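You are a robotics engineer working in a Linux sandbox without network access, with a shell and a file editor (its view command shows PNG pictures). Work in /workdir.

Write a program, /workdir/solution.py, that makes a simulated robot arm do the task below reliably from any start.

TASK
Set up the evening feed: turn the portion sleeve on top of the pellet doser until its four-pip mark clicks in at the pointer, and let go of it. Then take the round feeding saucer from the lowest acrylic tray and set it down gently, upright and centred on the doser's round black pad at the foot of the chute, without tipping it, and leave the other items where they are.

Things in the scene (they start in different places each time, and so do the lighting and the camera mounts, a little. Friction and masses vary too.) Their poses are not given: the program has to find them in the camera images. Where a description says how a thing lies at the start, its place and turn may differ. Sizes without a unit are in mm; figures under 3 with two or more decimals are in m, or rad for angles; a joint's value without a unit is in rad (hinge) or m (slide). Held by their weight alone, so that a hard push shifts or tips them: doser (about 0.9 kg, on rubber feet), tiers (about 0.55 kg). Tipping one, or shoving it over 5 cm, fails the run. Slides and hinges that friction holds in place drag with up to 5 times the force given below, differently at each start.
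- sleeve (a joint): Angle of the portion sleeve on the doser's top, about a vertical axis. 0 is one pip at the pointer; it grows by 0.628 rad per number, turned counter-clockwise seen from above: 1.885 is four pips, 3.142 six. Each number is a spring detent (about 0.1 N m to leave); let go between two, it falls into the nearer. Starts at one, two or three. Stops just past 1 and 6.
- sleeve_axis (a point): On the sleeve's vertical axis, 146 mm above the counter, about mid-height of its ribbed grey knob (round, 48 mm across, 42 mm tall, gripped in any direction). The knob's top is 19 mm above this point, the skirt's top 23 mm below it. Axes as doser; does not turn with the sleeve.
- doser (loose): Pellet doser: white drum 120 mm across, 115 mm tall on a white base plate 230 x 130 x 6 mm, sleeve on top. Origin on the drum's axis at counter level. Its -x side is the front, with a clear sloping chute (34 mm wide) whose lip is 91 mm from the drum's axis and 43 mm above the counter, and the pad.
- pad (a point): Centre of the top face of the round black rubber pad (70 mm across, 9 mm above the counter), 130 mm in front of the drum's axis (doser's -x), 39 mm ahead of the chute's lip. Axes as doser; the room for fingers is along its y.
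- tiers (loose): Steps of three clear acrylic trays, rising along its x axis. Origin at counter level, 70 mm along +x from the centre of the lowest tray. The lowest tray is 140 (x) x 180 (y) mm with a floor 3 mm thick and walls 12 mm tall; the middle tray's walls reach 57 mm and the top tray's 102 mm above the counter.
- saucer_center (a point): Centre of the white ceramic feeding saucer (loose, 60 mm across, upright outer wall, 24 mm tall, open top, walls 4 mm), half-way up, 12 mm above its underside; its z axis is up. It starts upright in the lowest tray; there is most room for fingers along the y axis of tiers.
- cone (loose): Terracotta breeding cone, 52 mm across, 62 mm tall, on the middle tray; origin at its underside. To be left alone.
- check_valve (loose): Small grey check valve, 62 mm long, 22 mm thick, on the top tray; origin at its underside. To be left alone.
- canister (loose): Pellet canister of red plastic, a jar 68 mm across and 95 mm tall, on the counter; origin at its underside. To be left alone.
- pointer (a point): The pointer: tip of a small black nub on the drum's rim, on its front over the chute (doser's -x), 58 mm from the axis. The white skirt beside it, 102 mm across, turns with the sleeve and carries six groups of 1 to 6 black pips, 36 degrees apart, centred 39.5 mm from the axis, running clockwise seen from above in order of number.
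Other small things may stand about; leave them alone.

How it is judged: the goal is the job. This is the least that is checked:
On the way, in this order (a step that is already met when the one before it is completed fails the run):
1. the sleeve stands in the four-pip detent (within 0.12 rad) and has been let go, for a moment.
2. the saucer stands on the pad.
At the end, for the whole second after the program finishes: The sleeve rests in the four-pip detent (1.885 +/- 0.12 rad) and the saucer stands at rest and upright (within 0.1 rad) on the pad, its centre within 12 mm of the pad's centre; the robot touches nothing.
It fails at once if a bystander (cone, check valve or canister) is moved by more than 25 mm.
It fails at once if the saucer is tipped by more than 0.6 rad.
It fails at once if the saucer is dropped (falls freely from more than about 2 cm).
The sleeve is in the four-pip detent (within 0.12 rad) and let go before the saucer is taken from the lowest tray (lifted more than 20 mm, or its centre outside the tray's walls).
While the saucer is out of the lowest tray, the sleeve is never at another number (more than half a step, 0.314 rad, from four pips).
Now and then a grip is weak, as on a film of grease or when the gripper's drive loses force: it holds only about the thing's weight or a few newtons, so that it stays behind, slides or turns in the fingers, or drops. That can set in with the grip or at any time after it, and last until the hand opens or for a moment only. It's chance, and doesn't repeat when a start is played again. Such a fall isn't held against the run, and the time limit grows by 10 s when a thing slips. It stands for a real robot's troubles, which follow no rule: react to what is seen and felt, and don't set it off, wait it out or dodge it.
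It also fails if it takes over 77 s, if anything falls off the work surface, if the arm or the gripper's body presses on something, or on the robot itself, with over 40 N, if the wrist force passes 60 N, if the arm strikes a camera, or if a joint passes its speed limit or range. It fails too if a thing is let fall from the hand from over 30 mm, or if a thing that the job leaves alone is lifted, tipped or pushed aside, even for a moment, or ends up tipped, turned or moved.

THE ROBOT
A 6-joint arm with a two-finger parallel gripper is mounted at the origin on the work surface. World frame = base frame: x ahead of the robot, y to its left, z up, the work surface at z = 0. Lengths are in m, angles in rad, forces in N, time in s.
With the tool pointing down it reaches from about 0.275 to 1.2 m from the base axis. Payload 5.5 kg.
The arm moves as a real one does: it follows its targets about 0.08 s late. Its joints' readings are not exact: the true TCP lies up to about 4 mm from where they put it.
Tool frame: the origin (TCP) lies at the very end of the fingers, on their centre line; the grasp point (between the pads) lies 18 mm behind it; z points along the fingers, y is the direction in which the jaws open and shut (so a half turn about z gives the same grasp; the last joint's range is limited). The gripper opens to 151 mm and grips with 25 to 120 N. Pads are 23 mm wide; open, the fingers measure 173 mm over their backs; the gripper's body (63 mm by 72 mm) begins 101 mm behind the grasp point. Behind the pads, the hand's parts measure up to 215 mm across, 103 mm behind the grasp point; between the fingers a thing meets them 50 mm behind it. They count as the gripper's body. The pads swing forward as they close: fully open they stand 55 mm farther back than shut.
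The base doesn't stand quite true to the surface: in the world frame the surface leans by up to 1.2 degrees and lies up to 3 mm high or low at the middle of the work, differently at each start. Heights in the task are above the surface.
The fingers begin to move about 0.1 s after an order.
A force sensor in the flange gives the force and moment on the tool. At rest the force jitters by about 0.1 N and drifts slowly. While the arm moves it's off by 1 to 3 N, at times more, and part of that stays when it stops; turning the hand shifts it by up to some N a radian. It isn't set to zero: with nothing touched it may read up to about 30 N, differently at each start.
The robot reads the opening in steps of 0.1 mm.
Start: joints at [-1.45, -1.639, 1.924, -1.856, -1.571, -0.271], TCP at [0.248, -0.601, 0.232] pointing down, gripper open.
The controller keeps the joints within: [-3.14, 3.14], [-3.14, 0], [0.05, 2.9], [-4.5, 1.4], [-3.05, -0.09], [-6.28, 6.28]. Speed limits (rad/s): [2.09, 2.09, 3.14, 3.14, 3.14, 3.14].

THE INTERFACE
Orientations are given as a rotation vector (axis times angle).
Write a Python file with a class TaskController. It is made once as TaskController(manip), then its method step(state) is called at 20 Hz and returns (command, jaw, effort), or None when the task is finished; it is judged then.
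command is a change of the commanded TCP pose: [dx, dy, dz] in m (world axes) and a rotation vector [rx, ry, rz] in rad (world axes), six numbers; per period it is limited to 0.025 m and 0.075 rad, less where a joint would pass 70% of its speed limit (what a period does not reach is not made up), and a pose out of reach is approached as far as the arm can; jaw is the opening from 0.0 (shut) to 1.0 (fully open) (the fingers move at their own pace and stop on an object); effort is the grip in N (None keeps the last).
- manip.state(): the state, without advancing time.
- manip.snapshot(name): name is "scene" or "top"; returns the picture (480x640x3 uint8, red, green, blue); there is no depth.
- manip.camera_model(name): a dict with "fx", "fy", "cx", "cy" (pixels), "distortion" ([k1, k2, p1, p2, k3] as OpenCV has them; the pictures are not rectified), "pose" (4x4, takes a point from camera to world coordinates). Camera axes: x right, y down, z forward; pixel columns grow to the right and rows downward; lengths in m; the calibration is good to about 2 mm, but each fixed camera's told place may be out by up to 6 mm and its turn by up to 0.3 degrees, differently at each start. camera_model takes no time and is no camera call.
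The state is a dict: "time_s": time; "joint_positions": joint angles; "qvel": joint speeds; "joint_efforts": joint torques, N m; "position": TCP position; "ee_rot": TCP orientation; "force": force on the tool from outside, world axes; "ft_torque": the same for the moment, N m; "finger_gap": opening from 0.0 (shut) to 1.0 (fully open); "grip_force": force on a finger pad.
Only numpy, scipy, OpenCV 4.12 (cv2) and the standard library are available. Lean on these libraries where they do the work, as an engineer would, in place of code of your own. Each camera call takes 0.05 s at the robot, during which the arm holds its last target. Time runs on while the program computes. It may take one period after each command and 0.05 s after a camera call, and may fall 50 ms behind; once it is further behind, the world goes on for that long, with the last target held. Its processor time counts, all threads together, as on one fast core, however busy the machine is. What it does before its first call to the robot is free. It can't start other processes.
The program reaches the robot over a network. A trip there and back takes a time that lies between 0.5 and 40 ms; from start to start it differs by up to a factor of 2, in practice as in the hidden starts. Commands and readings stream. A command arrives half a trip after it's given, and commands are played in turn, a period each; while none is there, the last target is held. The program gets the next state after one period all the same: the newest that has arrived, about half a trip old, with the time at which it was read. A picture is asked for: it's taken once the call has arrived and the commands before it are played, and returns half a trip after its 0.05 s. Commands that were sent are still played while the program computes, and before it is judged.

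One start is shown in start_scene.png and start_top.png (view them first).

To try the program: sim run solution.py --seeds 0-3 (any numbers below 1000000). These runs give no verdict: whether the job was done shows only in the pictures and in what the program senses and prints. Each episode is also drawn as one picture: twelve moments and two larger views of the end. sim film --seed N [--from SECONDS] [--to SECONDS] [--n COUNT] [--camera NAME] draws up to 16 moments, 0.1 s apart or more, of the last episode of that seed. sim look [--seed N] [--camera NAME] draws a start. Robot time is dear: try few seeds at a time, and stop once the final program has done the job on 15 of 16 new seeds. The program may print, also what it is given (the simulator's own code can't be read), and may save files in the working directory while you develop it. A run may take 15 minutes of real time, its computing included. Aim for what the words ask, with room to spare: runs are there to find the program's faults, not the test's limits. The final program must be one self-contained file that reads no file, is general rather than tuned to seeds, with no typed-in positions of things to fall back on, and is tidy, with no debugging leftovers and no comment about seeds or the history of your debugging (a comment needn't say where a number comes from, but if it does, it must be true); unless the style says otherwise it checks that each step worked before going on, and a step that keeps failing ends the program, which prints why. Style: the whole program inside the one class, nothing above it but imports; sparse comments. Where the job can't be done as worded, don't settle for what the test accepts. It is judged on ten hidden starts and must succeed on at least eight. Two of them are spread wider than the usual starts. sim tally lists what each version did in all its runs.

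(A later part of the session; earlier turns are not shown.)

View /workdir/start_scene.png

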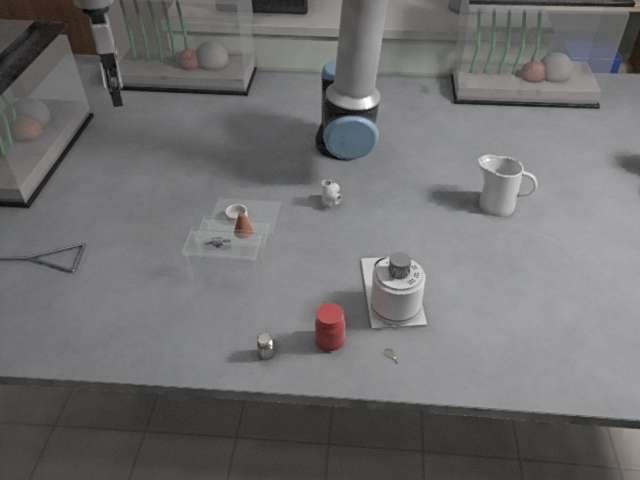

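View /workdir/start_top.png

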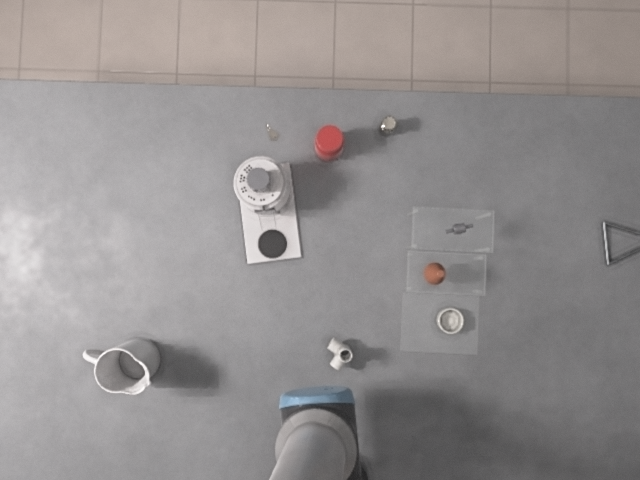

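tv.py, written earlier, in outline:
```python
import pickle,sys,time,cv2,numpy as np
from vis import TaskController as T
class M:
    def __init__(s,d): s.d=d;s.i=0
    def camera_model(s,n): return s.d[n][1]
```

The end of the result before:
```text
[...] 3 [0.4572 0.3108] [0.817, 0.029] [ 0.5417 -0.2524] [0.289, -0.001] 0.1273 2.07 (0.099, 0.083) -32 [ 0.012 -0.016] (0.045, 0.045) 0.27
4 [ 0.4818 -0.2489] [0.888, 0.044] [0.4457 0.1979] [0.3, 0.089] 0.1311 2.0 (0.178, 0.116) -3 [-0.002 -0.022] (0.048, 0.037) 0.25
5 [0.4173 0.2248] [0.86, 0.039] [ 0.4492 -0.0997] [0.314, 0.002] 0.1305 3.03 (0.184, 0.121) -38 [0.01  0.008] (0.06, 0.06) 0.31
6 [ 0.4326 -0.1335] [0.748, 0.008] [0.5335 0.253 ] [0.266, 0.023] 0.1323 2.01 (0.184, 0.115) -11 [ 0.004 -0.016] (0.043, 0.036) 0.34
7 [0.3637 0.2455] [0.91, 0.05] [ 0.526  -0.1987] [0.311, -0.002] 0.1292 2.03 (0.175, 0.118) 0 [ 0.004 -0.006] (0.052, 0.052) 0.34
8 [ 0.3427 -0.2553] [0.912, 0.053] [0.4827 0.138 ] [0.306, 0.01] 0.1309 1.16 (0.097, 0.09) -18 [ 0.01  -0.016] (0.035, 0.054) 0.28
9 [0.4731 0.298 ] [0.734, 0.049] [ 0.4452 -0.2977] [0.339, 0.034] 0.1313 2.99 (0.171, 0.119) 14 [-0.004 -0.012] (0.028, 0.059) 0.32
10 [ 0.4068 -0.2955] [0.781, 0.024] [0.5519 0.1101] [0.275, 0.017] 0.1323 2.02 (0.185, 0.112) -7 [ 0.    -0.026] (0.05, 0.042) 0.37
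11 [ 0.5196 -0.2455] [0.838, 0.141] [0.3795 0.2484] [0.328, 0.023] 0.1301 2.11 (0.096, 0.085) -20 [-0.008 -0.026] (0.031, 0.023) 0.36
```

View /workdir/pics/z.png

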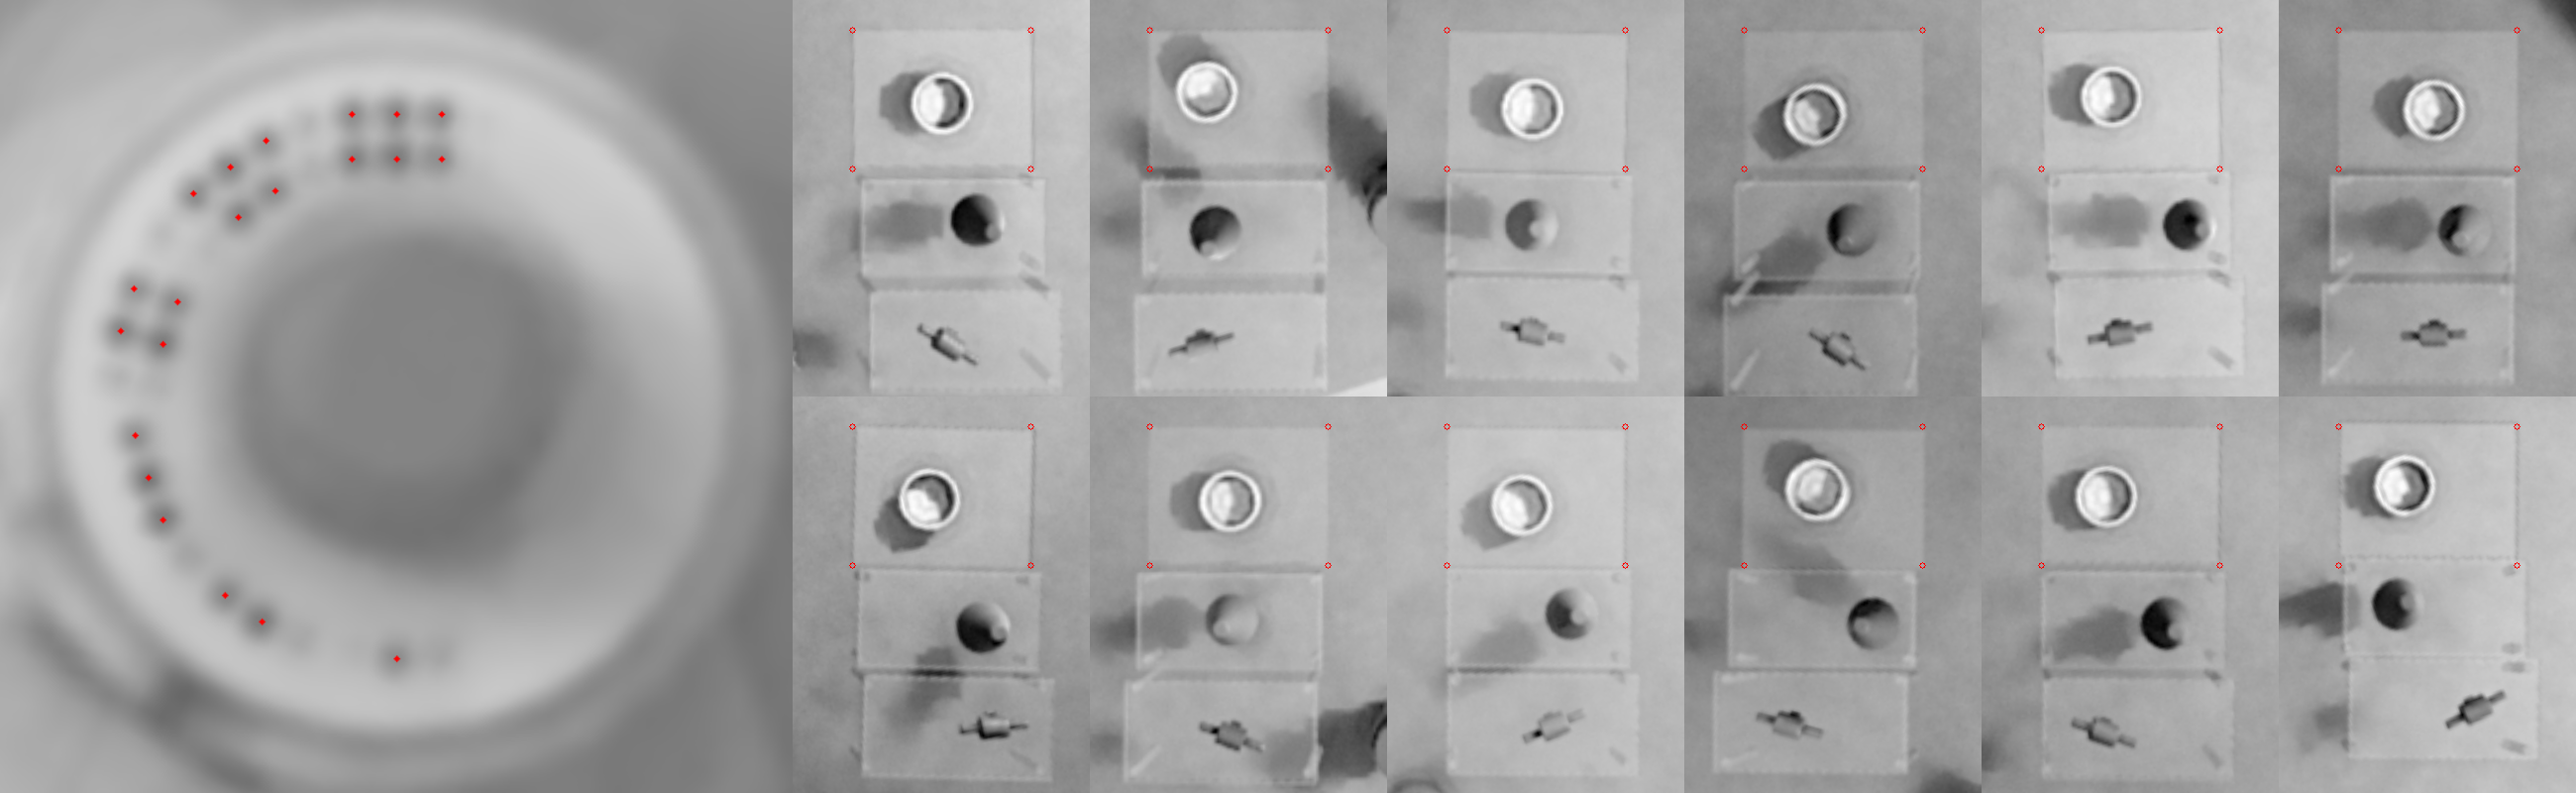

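```bash
cd /workdir; python3 - <<'E'
from tv import *
t=[]
for s in (1,3,8,11,0,9):
    c=T(M(pickle.load(open(f'data/s{s}.pkl','rb'))));c.shoot();pad=c.find_pad();ax,an=c.read_sleeve(pad)
    th=np.arctan2(*(ax-pad)[::-1])+np.pi
    u,v=np.mgrid[-300:300,-300:300]*.00025
    a=cv2.cvtColor((np.exp(c.sample(c.grey,ax+u[...,None]*c.unit(th)+v[...,None]*c.unit(th+np.pi/2),.123))-10).astype(np.uint8),cv2.COLOR_GRAY2BGR)
    for p in c.pips*np.exp(1j*an): cv2.circle(a,(round(300+p.imag/.00025),round(300+p.real/.00025)),2,(0,0,255),-1)
    t.append(a)
cv2.imwrite('pics/z.png',np.vstack([np.hstack(t[:3]),np.hstack(t[3:])]))
E
```

View /workdir/pics/z.png

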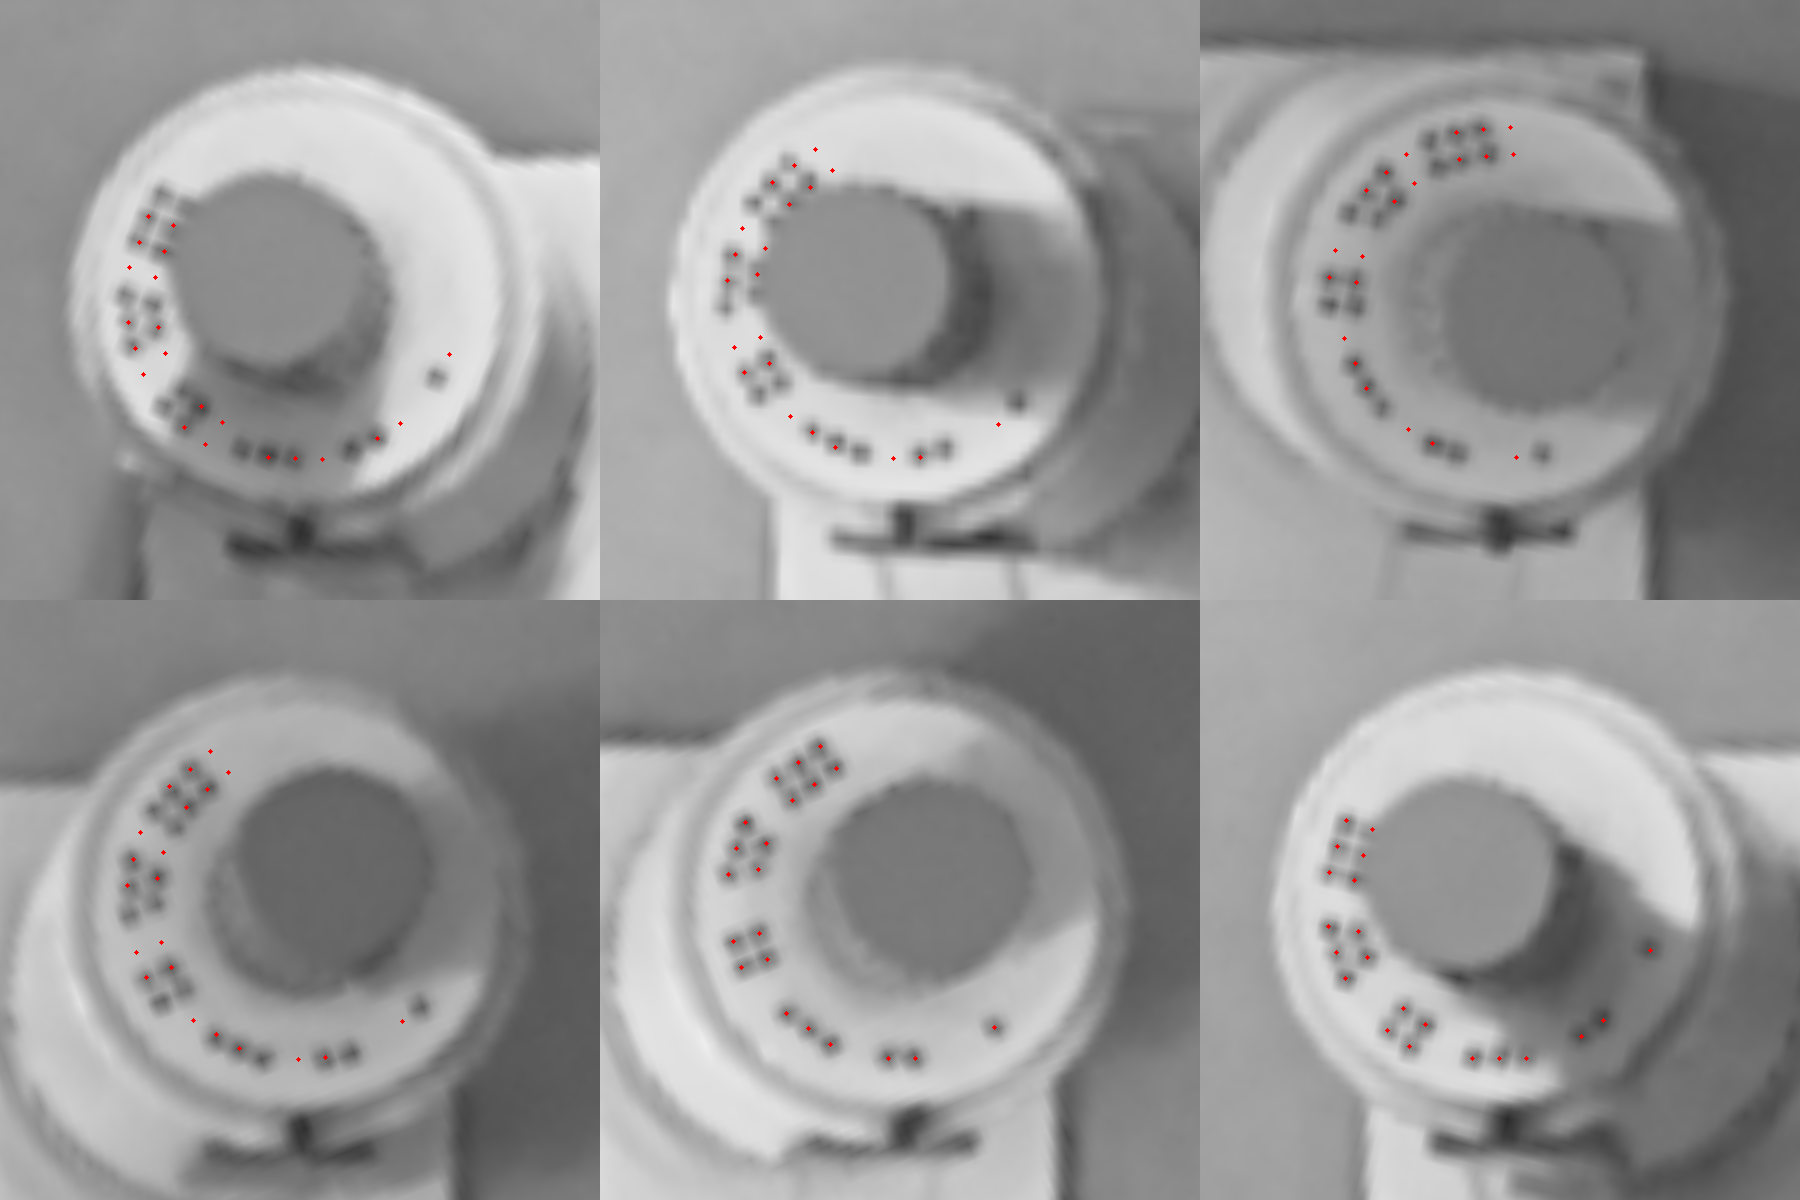

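```bash
cd /workdir; cat > solution.py <<'E'
import itertools

import cv2
import numpy as np
from scipy import ndimage, optimize
from scipy.spatial.transform import Rotation


class TaskController:
    """Sets the doser's sleeve to four pips, then moves the saucer from the lowest tray to the pad."""

    class Failure(Exception):
        pass

    DT = 0.05
    CELL = 0.002
    STEP = np.pi / 5
    FOUR_PIPS = 3 * STEP
    PAD_Z, PAD_REACH = 0.009, 0.130
    SKIRT_Z, KNOB_D = 0.123, 0.048
    TRAY_Z, SAUCER_H, SAUCER_D = 0.003, 0.024, 0.060
    FULL_GAP, OPEN_GAP = 0.151, 0.086
    KNOB_GRIP_Z, TRAVEL_Z, CARRY_LIFT = 0.136, 0.215, 0.035

    def __init__(self, manip):
        self.manip = manip
        self.grid = np.moveaxis(np.mgrid[0.2:0.95:self.CELL, -0.6:0.6:self.CELL], 0, -1)
        groups = [{0: 1}, {0: 2}, {0: 3}, {-0.5: 2, 0.5: 2}, {-0.5: 2, 0.5: 3}, {-0.5: 3, 0.5: 3}]
        self.pips = np.array([complex(0.0395 + 0.0068 * row, 0.0068 * (i - (n - 1) / 2)) * np.exp(-1j * k * self.STEP)
                              for k, rows in enumerate(groups) for row, n in rows.items() for i in range(n)])
        self.cam = manip.camera_model("top")
        self.gap, self.effort = self.OPEN_GAP, 25
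        self.offset = np.zeros(2)  # from where the camera puts a thing to where the arm finds it
        self.script = self.run()

    def step(self, state):
        self.state = state
        try:
            return next(self.script, None)
        except self.Failure as failure:
            print(f"Stopped: {failure}")
            return None

    # ---- the job ----

    def run(self):
        self.pos = np.array(self.state["position"])
        tool_x = Rotation.from_rotvec(self.state["ee_rot"]).apply([1, 0, 0])
        self.yaw = np.arctan2(tool_x[1], tool_x[0])
        self.shoot()
        self.find_doser()
        self.find_saucer()
        self.find_tiers()
        yield from self.set_portion()
        yield from self.serve_saucer()

    def set_portion(self):
        for _ in range(4):
            yield from self.turn_sleeve(self.FOUR_PIPS - self.sleeve)
            yield from self.step_aside_and_shoot()
            self.find_doser()
            if abs(self.sleeve - self.FOUR_PIPS) < 0.07:
                return
            print(f"The sleeve stands at {self.sleeve:.2f} rad, not at four pips.")
        raise self.Failure("the sleeve could not be set to four pips")

    def turn_sleeve(self, turn):
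        yaw = self.doser_yaw - turn / 2
        self.gap, self.effort = self.OPEN_GAP, 25
        yield from self.move(self.axis + self.offset, self.TRAVEL_Z, yaw - np.pi / 2)
        yield from self.settle()
        if not (yield from self.move(z=self.KNOB_GRIP_Z, speed=0.1, stop=self.pushed(8))):
            print("The fingers met something on the way down to the knob.")
            return
        for _ in range(2):
            if not (yield from self.centre_on_knob()):
                print("The fingers did not find the knob.")
                return
            if abs(self.yaw - yaw) > 0.1:
                yield from self.release(self.OPEN_GAP)
                yield from self.move(yaw=yaw)
        self.offset = self.pos[:2] - self.axis
        if (yield from self.grip(self.KNOB_D, 40)):
            yield from self.move(yaw=yaw + turn, spin=0.9, stop=self.pushed(15))
            yield from self.wait(0.3)
        yield from self.release(self.OPEN_GAP)

    def centre_on_knob(self):
        """Closes slowly until one finger touches, then shifts so that gripping won't shove the doser."""
        yield from self.wait(0.35)
        side = self.unit(self.yaw + np.pi / 2)
        rest = self.state["force"][:2]
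        while self.gap > self.KNOB_D - 0.010:
            self.gap -= 0.001
            yield from self.wait(self.DT)
            push = (self.state["force"][:2] - rest) @ side
            if abs(push) > 0.7 or self.state["grip_force"] > 3:
                slack = self.opening() - self.KNOB_D
                self.gap = self.opening() + 0.004
                yield from self.move(self.pos[:2] + np.sign(push) * slack / 2 * side, speed=0.04)
                return True
        return False

    def serve_saucer(self):
        self.find_saucer()
        for _ in range(5):
            if (yield from self.pick_saucer()) and (yield from self.carry_saucer()):
                yield from self.place_saucer()
            yield from self.release(self.OPEN_GAP)
            yield from self.step_aside_and_shoot()
            self.follow_doser()
            self.find_saucer()
            miss = np.linalg.norm(self.saucer - self.pad)
            if miss < 0.006:
                print(f"Done: sleeve at {self.sleeve:.3f} rad, saucer {miss * 1000:.1f} mm from the pad's centre.")
                return
            print(f"The saucer is {miss * 1000:.0f} mm from the pad's centre.")
        raise self.Failure("the saucer could not be set on the pad")

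    def pick_saucer(self):
        self.map_obstacles()
        yield from self.move(self.saucer + self.offset, self.TRAVEL_Z, self.grasp_yaw())
        yield from self.settle()
        if not (yield from self.move(z=0.035, speed=0.25, stop=self.pushed(10))):
            print("The hand met something on the way down to the saucer.")
            return False
        floor = yield from self.touch_down(-0.035)
        if floor is None:
            print("The fingers felt no floor beside the saucer.")
            return False
        # The fingertips swing forward as they close.
        yield from self.move(z=floor + 0.010, speed=0.06)
        if not (yield from self.grip(self.SAUCER_D, 30)):
            print("The grip on the saucer failed.")
            return False
        return True

    def carry_saucer(self):
        yaw = self.yaw + self.wrap(self.doser_yaw - self.yaw, np.pi)
        route, clear = self.plan_route(yaw)
        self.grip_z = self.pos[2]
        low = self.grip_z + self.CARRY_LIFT
        legs = [dict(z=low if clear else self.TRAVEL_Z, speed=0.12)]
        legs += [dict(xy=point[:2] + self.offset, yaw=point[2], speed=0.25) for point in route[1:]]
        legs += [dict(z=low, speed=0.15), dict(xy=self.pad + self.offset, speed=0.06)]
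        for leg in legs:
            bumped = self.pushed(9)
            if (yield from self.move(**leg, stop=lambda: bumped() or not self.holding(self.SAUCER_D))):
                continue
            if self.holding(self.SAUCER_D):
                print("The saucer met something; setting it down.")
                yield from self.place_saucer()
            else:
                print("The saucer slipped from the fingers.")
            return False
        return True

    def place_saucer(self):
        floor = yield from self.touch_down(self.grip_z - 0.025, lambda: not self.holding(self.SAUCER_D))
        if floor is not None:
            yield from self.move(z=floor)
        elif self.holding(self.SAUCER_D):
            raise self.Failure("nothing was felt under the saucer")
        else:
            print("The saucer slipped while being set down.")

    def step_aside_and_shoot(self):
        yield from self.move(z=self.TRAVEL_Z, speed=0.35)
        below_camera = np.asarray(self.cam["pose"])[:2, 3]
        yield from self.move(below_camera + [-0.13, np.copysign(0.55, self.pos[1])], self.TRAVEL_Z + 0.08)
        yield from self.settle()
        self.shoot()

    # ---- motion ----

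    def command(self, pos, yaw):
        change = np.r_[pos - self.pos, 0, 0, yaw - self.yaw]
        self.pos, self.yaw = pos, yaw
        return change, self.gap / self.FULL_GAP, self.effort

    def wait(self, seconds):
        for _ in range(round(seconds / self.DT)):
            yield self.command(self.pos, self.yaw)

    def move(self, xy=None, z=None, yaw=None, speed=0.42, spin=1.3, stop=None):
        """Straight move with eased ends; False if stop() cut it short."""
        start, start_yaw = self.pos, self.yaw
        shift = np.r_[start[:2] if xy is None else xy, start[2] if z is None else z] - start
        turn = 0 if yaw is None else yaw - start_yaw
        ticks = int(np.ceil(max(np.linalg.norm(shift) / speed, abs(turn) / spin) / self.DT - 1e-6))
        if ticks:
            pace = np.convolve(np.ones(ticks), np.hanning(min(ticks + 4, 10))[1:-1])
            for share in np.cumsum(pace) / pace.sum():
                yield self.command(start + share * shift, start_yaw + share * turn)
                if stop and stop():
                    yield self.command(np.array(self.state["position"]), self.yaw)
                    return False
        return True

    def settle(self):
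        """Lets the arm come to rest and makes up any travel that the joint limits cut off."""
        goal = self.pos
        for _ in range(3):
            yield from self.wait(0.25)
            if np.linalg.norm(self.state["position"] - goal) < 0.002:
                return
            yield from self.wait(0.25)
            self.pos = np.array(self.state["position"])
            yield from self.move(goal[:2], goal[2], speed=0.2)
        raise self.Failure("the arm cannot reach its target")

    def touch_down(self, lowest, stop=None):
        """Creeps down to a contact and returns its height, or None."""
        yield from self.wait(0.2)
        loads = [self.state["force"][2]]
        while self.pos[2] > lowest and not (stop and stop()):
            yield self.command(self.pos - [0, 0, 0.0008], self.yaw)
            loads.append(self.state["force"][2])
            if loads[-1] - np.median(loads[-12:]) > 2.5:
                return self.state["position"][2]
        return None

    def pushed(self, limit):
        rest = np.array(self.state["force"])
        return lambda: np.linalg.norm(self.state["force"] - rest) > limit

    def opening(self):
        return self.state["finger_gap"] * self.FULL_GAP

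    def holding(self, width):
        return abs(self.opening() - width) < 0.004

    def grip(self, width, effort):
        self.gap, self.effort = width - 0.012, effort
        for _ in range(30):
            yield from self.wait(self.DT)
            if self.holding(width):
                break
        yield from self.wait(0.35)
        return self.holding(width)

    def release(self, gap):
        self.gap = gap
        for _ in range(40):
            if self.opening() > gap - 0.004:
                return
            yield from self.wait(self.DT)
        raise self.Failure("the gripper does not open")

    # ---- planning ----

    def map_obstacles(self):
        """Distance from each cell to the drum, the chute, the upper trays or anything else with sharp edges."""
        edges = self.sample(ndimage.gaussian_gradient_magnitude(self.grey, 1), self.grid, 0.01) > 0.09
        edges &= ~self.box(self.axis, self.doser_yaw, -0.185, 0.08, 0.08)
        edges &= ~self.box(self.tray, self.tiers_yaw, -0.08, 0.08, 0.10)
        edges &= np.linalg.norm(self.grid - self.saucer, axis=-1) > 0.055
        edges |= np.linalg.norm(self.grid - self.axis, axis=-1) < 0.066
        edges |= self.box(self.axis, self.doser_yaw, -0.091, 0, 0.025)
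        edges |= self.box(self.tray, self.tiers_yaw, 0.07, 0.28, 0.092)
        self.room = cv2.distanceTransform((~edges).astype(np.uint8), cv2.DIST_L2, 5) * self.CELL

    def clearance(self, poses):
        """Least room round the hand over rows of x, y, yaw."""
        hand = poses[:, :2] + np.linspace(-0.06, 0.06, 5)[:, None, None] * self.unit(poses[:, 2] + np.pi / 2)
        cells = (hand - self.grid[0, 0]) / self.CELL
        return ndimage.map_coordinates(self.room, cells.T, order=1, mode="nearest").min() - self.SAUCER_D / 2

    def grasp_yaw(self):
        by_tray = np.linalg.norm(self.saucer - self.tray) < np.linalg.norm(self.saucer - self.pad)
        usual = self.wrap(self.tiers_yaw if by_tray else self.doser_yaw, np.pi)
        return max(usual + np.radians(np.arange(-90, 90, 10)),
                   key=lambda yaw: (min(self.clearance(np.array([[*self.saucer, yaw]])), 0.008), -abs(yaw - usual)))

    def plan_route(self, yaw):
        """Shortest way at carrying height to just in front of the pad, and whether there is one."""
        routes = []
        for out, back in itertools.product(np.arange(0, 0.17, 0.04), repeat=2):
            gate = self.pad - 0.02 * self.unit(self.doser_yaw)
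            points = np.array([self.saucer, self.saucer - out * self.unit(self.tiers_yaw),
                               gate - back * self.unit(self.doser_yaw), gate])
            length = np.r_[0, np.cumsum(np.linalg.norm(np.diff(points, axis=0), axis=1))]
            routes.append((length[-1], np.c_[points, np.interp(length, length[[0, -1]], [self.yaw, yaw])]))
        direct = routes[0][1]
        needed = min(0.015, self.clearance(direct[:1]) - 0.002, self.clearance(direct[-1:]) - 0.002)
        for _, route in sorted(routes, key=lambda r: r[0]):
            poses = np.linspace(route[:-1], route[1:], 60).reshape(-1, 3)
            if self.clearance(poses) >= needed and np.linalg.norm(poses[:, :2], axis=1).min() > 0.3:
                return route, True
        return direct, False

    # ---- vision ----

    def shoot(self):
        self.rgb = np.mean([self.manip.snapshot("top") for _ in range(3)], 0, dtype=np.float32)
        self.grey = np.log(self.rgb.mean(2) + 10)

    def sample(self, image, xy, z):
        """Image values at the world points xy, taken to lie at height z."""
        cam, pose = self.cam, np.asarray(self.cam["pose"])
        p = (xy - pose[:2, 3]) @ pose[:2, :3] + (z - pose[2, 3]) * pose[2, :3]
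        x, y = p[..., 0] / p[..., 2], p[..., 1] / p[..., 2]
        k1, k2, p1, p2, k3 = cam["distortion"]
        r2 = x * x + y * y
        gain = 1 + r2 * (k1 + r2 * (k2 + r2 * k3))
        u = cam["fx"] * (x * gain + 2 * p1 * x * y + p2 * (r2 + 2 * x * x)) + cam["cx"]
        v = cam["fy"] * (y * gain + 2 * p2 * x * y + p1 * (r2 + 2 * y * y)) + cam["cy"]
        return ndimage.map_coordinates(image, [v, u], order=1, mode="nearest")

    def find_round(self, name, z, bands, least):
        """Centre of the thing at height z whose rings best fit the (radius, brightness weight) bands."""
        radii, weights = np.array(bands).T
        r = np.hypot(*np.mgrid[-22:23, -22:23]) * self.CELL
        rings = np.exp(-((r - radii[:, None, None]) / 0.0015) ** 2)
        kernel = np.tensordot(weights / rings.sum((1, 2)), rings, 1)
        score = cv2.filter2D(self.sample(self.grey, self.grid, z), -1, kernel)
        rays = radii[:, None, None] * self.unit(np.linspace(0, 2 * np.pi, 60, endpoint=False))

        def contrast(centre):
            return weights @ self.sample(self.grey, centre + rays, z)

        fits = []
        for _ in range(6):
            col, row = cv2.minMaxLoc(score)[3]
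            cv2.circle(score, (col, row), 8, -1, -1)
            centre = self.climb(lambda c: np.tanh(contrast(c)).mean(), self.grid[row, col], [0.001, 0.001])
            fits.append((np.percentile(contrast(centre), 20), centre))
        strength, centre = max(fits, key=lambda fit: fit[0])
        if strength < least:
            raise self.Failure(f"the {name} is not to be seen")
        return centre

    def find_saucer(self):
        bands = [(0.0235, -0.5), (0.028, 1), (0.0325, -0.5)]
        self.saucer = self.find_round("saucer's rim", (self.TRAY_Z + self.PAD_Z) / 2 + self.SAUCER_H, bands, 0.11)

    def find_doser(self):
        bands = [(0.031, -0.5), (0.0335, -0.5), (0.0365, 0.5), (0.039, 0.5)]
        self.pad = self.find_round("pad", self.PAD_Z, bands, 0.3)
        self.axis, self.pips_yaw = self.find_pips()
        self.doser_yaw = np.arctan2(*(self.axis - self.pad)[::-1])
        self.sleeve = self.FOUR_PIPS + self.wrap(self.pips_yaw - self.doser_yaw - np.pi - self.FOUR_PIPS)

    def follow_doser(self):
        """The saucer may hide the pad, so the pips tell whether the doser and its sleeve have stayed put."""
        axis, pips_yaw = self.find_pips()
        if abs(self.wrap(pips_yaw - self.pips_yaw)) > 0.04:
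            raise self.Failure("the doser or its sleeve has turned since the portion was set")
        self.pad = self.pad + axis - self.axis
        self.axis = axis

    def find_pips(self):
        """The sleeve's axis and the direction of its single pip."""
        xx, yy, xy = (ndimage.gaussian_filter(self.grey, 0.8, order=o, truncate=5) for o in ((0, 2), (2, 0), (1, 1)))
        spots = cv2.GaussianBlur(np.clip((xx + yy) / 2 - np.hypot((xx - yy) / 2, xy), 0, 0.1), (0, 0), 0.7)
        cell, n = 0.0015, 128
        local = np.moveaxis(np.mgrid[-n:n, -n:n], 0, -1).reshape(-1, 2) * cell
        flat = np.sqrt(self.sample(spots, self.pad + local, self.SKIRT_Z))
        axes = np.flatnonzero(abs(np.linalg.norm(local, axis=1) - self.PAD_REACH) < 0.009)
        turns = np.arange(0, 2 * np.pi, 0.04)
        patterns = np.round(np.exp(1j * turns)[:, None] * self.pips / cell)
        score = np.array([flat[axes + cells[:, None]].mean(0)
                          for cells in (2 * n * patterns.real + patterns.imag).astype(int)])
        if score.max() < 0.1:
            raise self.Failure("the sleeve's pips are not to be seen")
        i, j = np.unravel_index(score.argmax(), score.shape)

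        def darkness(pose):
            pips = self.pips * np.exp(1j * pose[2])
            return self.sample(spots, pose[:2] + np.c_[pips.real, pips.imag], self.SKIRT_Z).mean()

        pose = self.climb(darkness, np.r_[self.pad + local[axes[j]], turns[i]], [0.001, 0.001, 0.02])
        return pose[:2], pose[2]

    def find_tiers(self):
        """Fits the lowest tray's faint outline round the saucer; the cone tells which way the steps rise."""
        span = np.arange(-75, 76) * self.CELL
        across = np.arange(-10, 11) * 0.004
        yaws = np.radians(np.arange(0, 180, 1.5))
        along, side = self.unit(yaws)[:, None, None], self.unit(yaws + np.pi / 2)[:, None, None]
        strips = self.sample(self.grey, self.saucer + span[:, None, None] * along + across[:, None] * side, 0.008)
        edge = np.clip(ndimage.gaussian_filter1d(strips, 1, axis=1, order=1), -0.02, 0.02).mean(2)
        edge[:, abs(span) < 0.034] = 0

        def walls(width):
            n = round(width / self.CELL)
            rise, fall = edge[:, :-n], -edge[:, n:]
            pair = rise + fall + np.minimum(rise, fall)
            return pair.max(1), span[pair.argmax(1)] + width / 2

        (ends, dx), (sides, dy) = walls(0.140), walls(0.180)
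        quarter = len(yaws) // 2
        i = np.argmax(ends + np.roll(sides, quarter))
        self.tray = self.saucer + dx[i] * self.unit(yaws[i]) + dy[i - quarter] * self.unit(yaws[i - quarter])
        r, g, b = np.moveaxis(self.rgb, 2, 0)
        terracotta = self.sample(((r > 1.3 * g) & (g > 1.12 * b)).astype(np.float32), self.grid, 0.07)
        self.tiers_yaw = max((yaws[i], yaws[i] - np.pi),
                             key=lambda yaw: terracotta[self.box(self.tray, yaw, 0.07, 0.17, 0.09)].sum())

    # ---- geometry ----

    def box(self, origin, yaw, back, front, half_width):
        x, y = ((self.grid - origin) @ self.unit(a) for a in (yaw, yaw + np.pi / 2))
        return (x > back) & (x < front) & (abs(y) < half_width)

    @staticmethod
    def climb(score, start, steps):
        options = dict(initial_simplex=np.vstack([start, start + np.diag(steps)]), xatol=1e-4, fatol=1, maxfev=120)
        return optimize.minimize(lambda p: -score(p), start, method="Nelder-Mead", options=options).x

    @staticmethod
    def unit(angle):
        return np.stack([np.cos(angle), np.sin(angle)], -1)

    @staticmethod
    def wrap(angle, period=2 * np.pi):
        return (angle + period / 2) % period - period / 2
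E
cat > wrap.txt <<'E'


import pickle
_Base = TaskController
class TaskController(_Base):
    def __init__(s, m):
        super().__init__(m); s.log=[]; s.shots=[]
        s.key=int(abs(s.cam['pose'][0][3])*1e7)%100000; print('key',s.key)
    def shoot(s):
        super().shoot(); s.shots.append(s.rgb.round().astype(np.uint8))
    def find_doser(s):
        super().find_doser(); print('t %.1f'%s.state['time_s'],'pad',s.pad.round(4),'axis',s.axis.round(4),'yaw %.3f sleeve %.3f'%(s.doser_yaw,s.sleeve),'off',(s.offset*1e3).round(1))
    def plan_route(s,y):
        r=super().plan_route(y)
        if not r[1]: print('HIGH route')
        return r
    def step(s, st):
        r=super().step(st)
        g=s.script; n=[]
        while g is not None and g.gi_frame is not None: n.append(g.gi_code.co_name); g=g.gi_yieldfrom
        s.log.append((dict(st),s.pos.copy(),s.yaw,s.gap,'/'.join(n[2:])))
        if r is None: print('miss',((s.saucer-s.pad)*1e3).round(1),'axis',s.axis.round(4))
        if r is None or (len(s.log)%40==0 and False):
            pickle.dump(dict(log=s.log,shots=s.shots,cam=s.cam),open(f'data/r_{s.key}.pkl','wb'))
        return r
E
cat > tv.py <<'E'
import pickle,sys,time,cv2,numpy as np
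from solution import TaskController as T
np.set_printoptions(precision=4,suppress=True,legacy='1.25')
class M:
    def __init__(s,d): s.d=d;s.i=0
    def camera_model(s,n): return s.d[n][1]
    def snapshot(s,n): s.i+=1; return s.d[n][0][s.i%len(s.d[n][0])]
def one(s,d):
    c=T(M(d));t=time.process_time();c.shoot()
    c.find_doser();c.find_saucer();c.find_tiers();c.map_obstacles();c.yaw=c.grasp_yaw();r,ok=c.plan_route(c.doser_yaw)
    print(s,c.pad,c.saucer,round(np.linalg.norm(c.axis-c.pad),4),round(c.sleeve/c.STEP+1,2),np.degrees([c.doser_yaw,c.tiers_yaw,c.yaw]).round(),ok,round(time.process_time()-t,2))
    im=cv2.cvtColor((np.exp(c.sample(c.grey,c.grid,.01))-10).astype(np.uint8),cv2.COLOR_GRAY2BGR); im[c.room==0,2]=255
    cv2.polylines(im,[((r[:,:2]-c.grid[0,0])/c.CELL)[:,::-1].astype(np.int32)],False,(0,255,0) if ok else (255,0,0),2)
    return im[::-1,::-1]
if __name__=='__main__':
  t=[one(s,pickle.load(open(f'data/s{s}.pkl','rb'))) for s in range(12)]
  cv2.imwrite('pics/z.png',np.vstack([np.hstack(t[i:i+3]) for i in range(0,12,3)]))
E
python3 tv.py
```

View /workdir/pics/z.png

```text
0 [ 0.4289 -0.1936] [0.5797 0.2918] 0.1309 2.01 [-23.   4.   4.] True 0.27
1 [0.4689 0.2496] [ 0.6055 -0.1756] 0.1317 2.69 [ 20. -18. -18.] True 0.26
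2 [ 0.4876 -0.1127] [0.4368 0.1586] 0.1298 3.03 [-19.   0.   0.] True 0.27
3 [0.4572 0.3108] [ 0.5415 -0.2518] 0.1276 2.34 [  4. -32. -32.] True 0.29
4 [ 0.4818 -0.2489] [0.4458 0.1974] 0.1311 2.0 [-19.  -3.  -3.] True 0.25
5 [0.4173 0.2248] [ 0.4492 -0.0995] 0.1305 3.03 [-11. -38. -38.] True 0.24
6 [ 0.4326 -0.1335] [0.5336 0.2524] 0.1323 2.01 [ -5. -12. -12.] True 0.24
7 [0.3637 0.2455] [ 0.5259 -0.1983] 0.1292 2.03 [-13.   0.   0.] False 0.25
8 [ 0.3427 -0.2553] [0.4829 0.1377] 0.1308 1.41 [ 13. -18. -18.] False 0.28
9 [0.4731 0.298 ] [ 0.4453 -0.297 ] 0.1313 2.99 [13. 14. 14.] True 0.26
10 [ 0.4068 -0.2955] [0.5518 0.1098] 0.1323 2.02 [-17.  -7.  -7.] True 0.26
11 [ 0.5196 -0.2455] [0.3797 0.2478] 0.1294 2.36 [-21. -20. -20.] False 0.27
```

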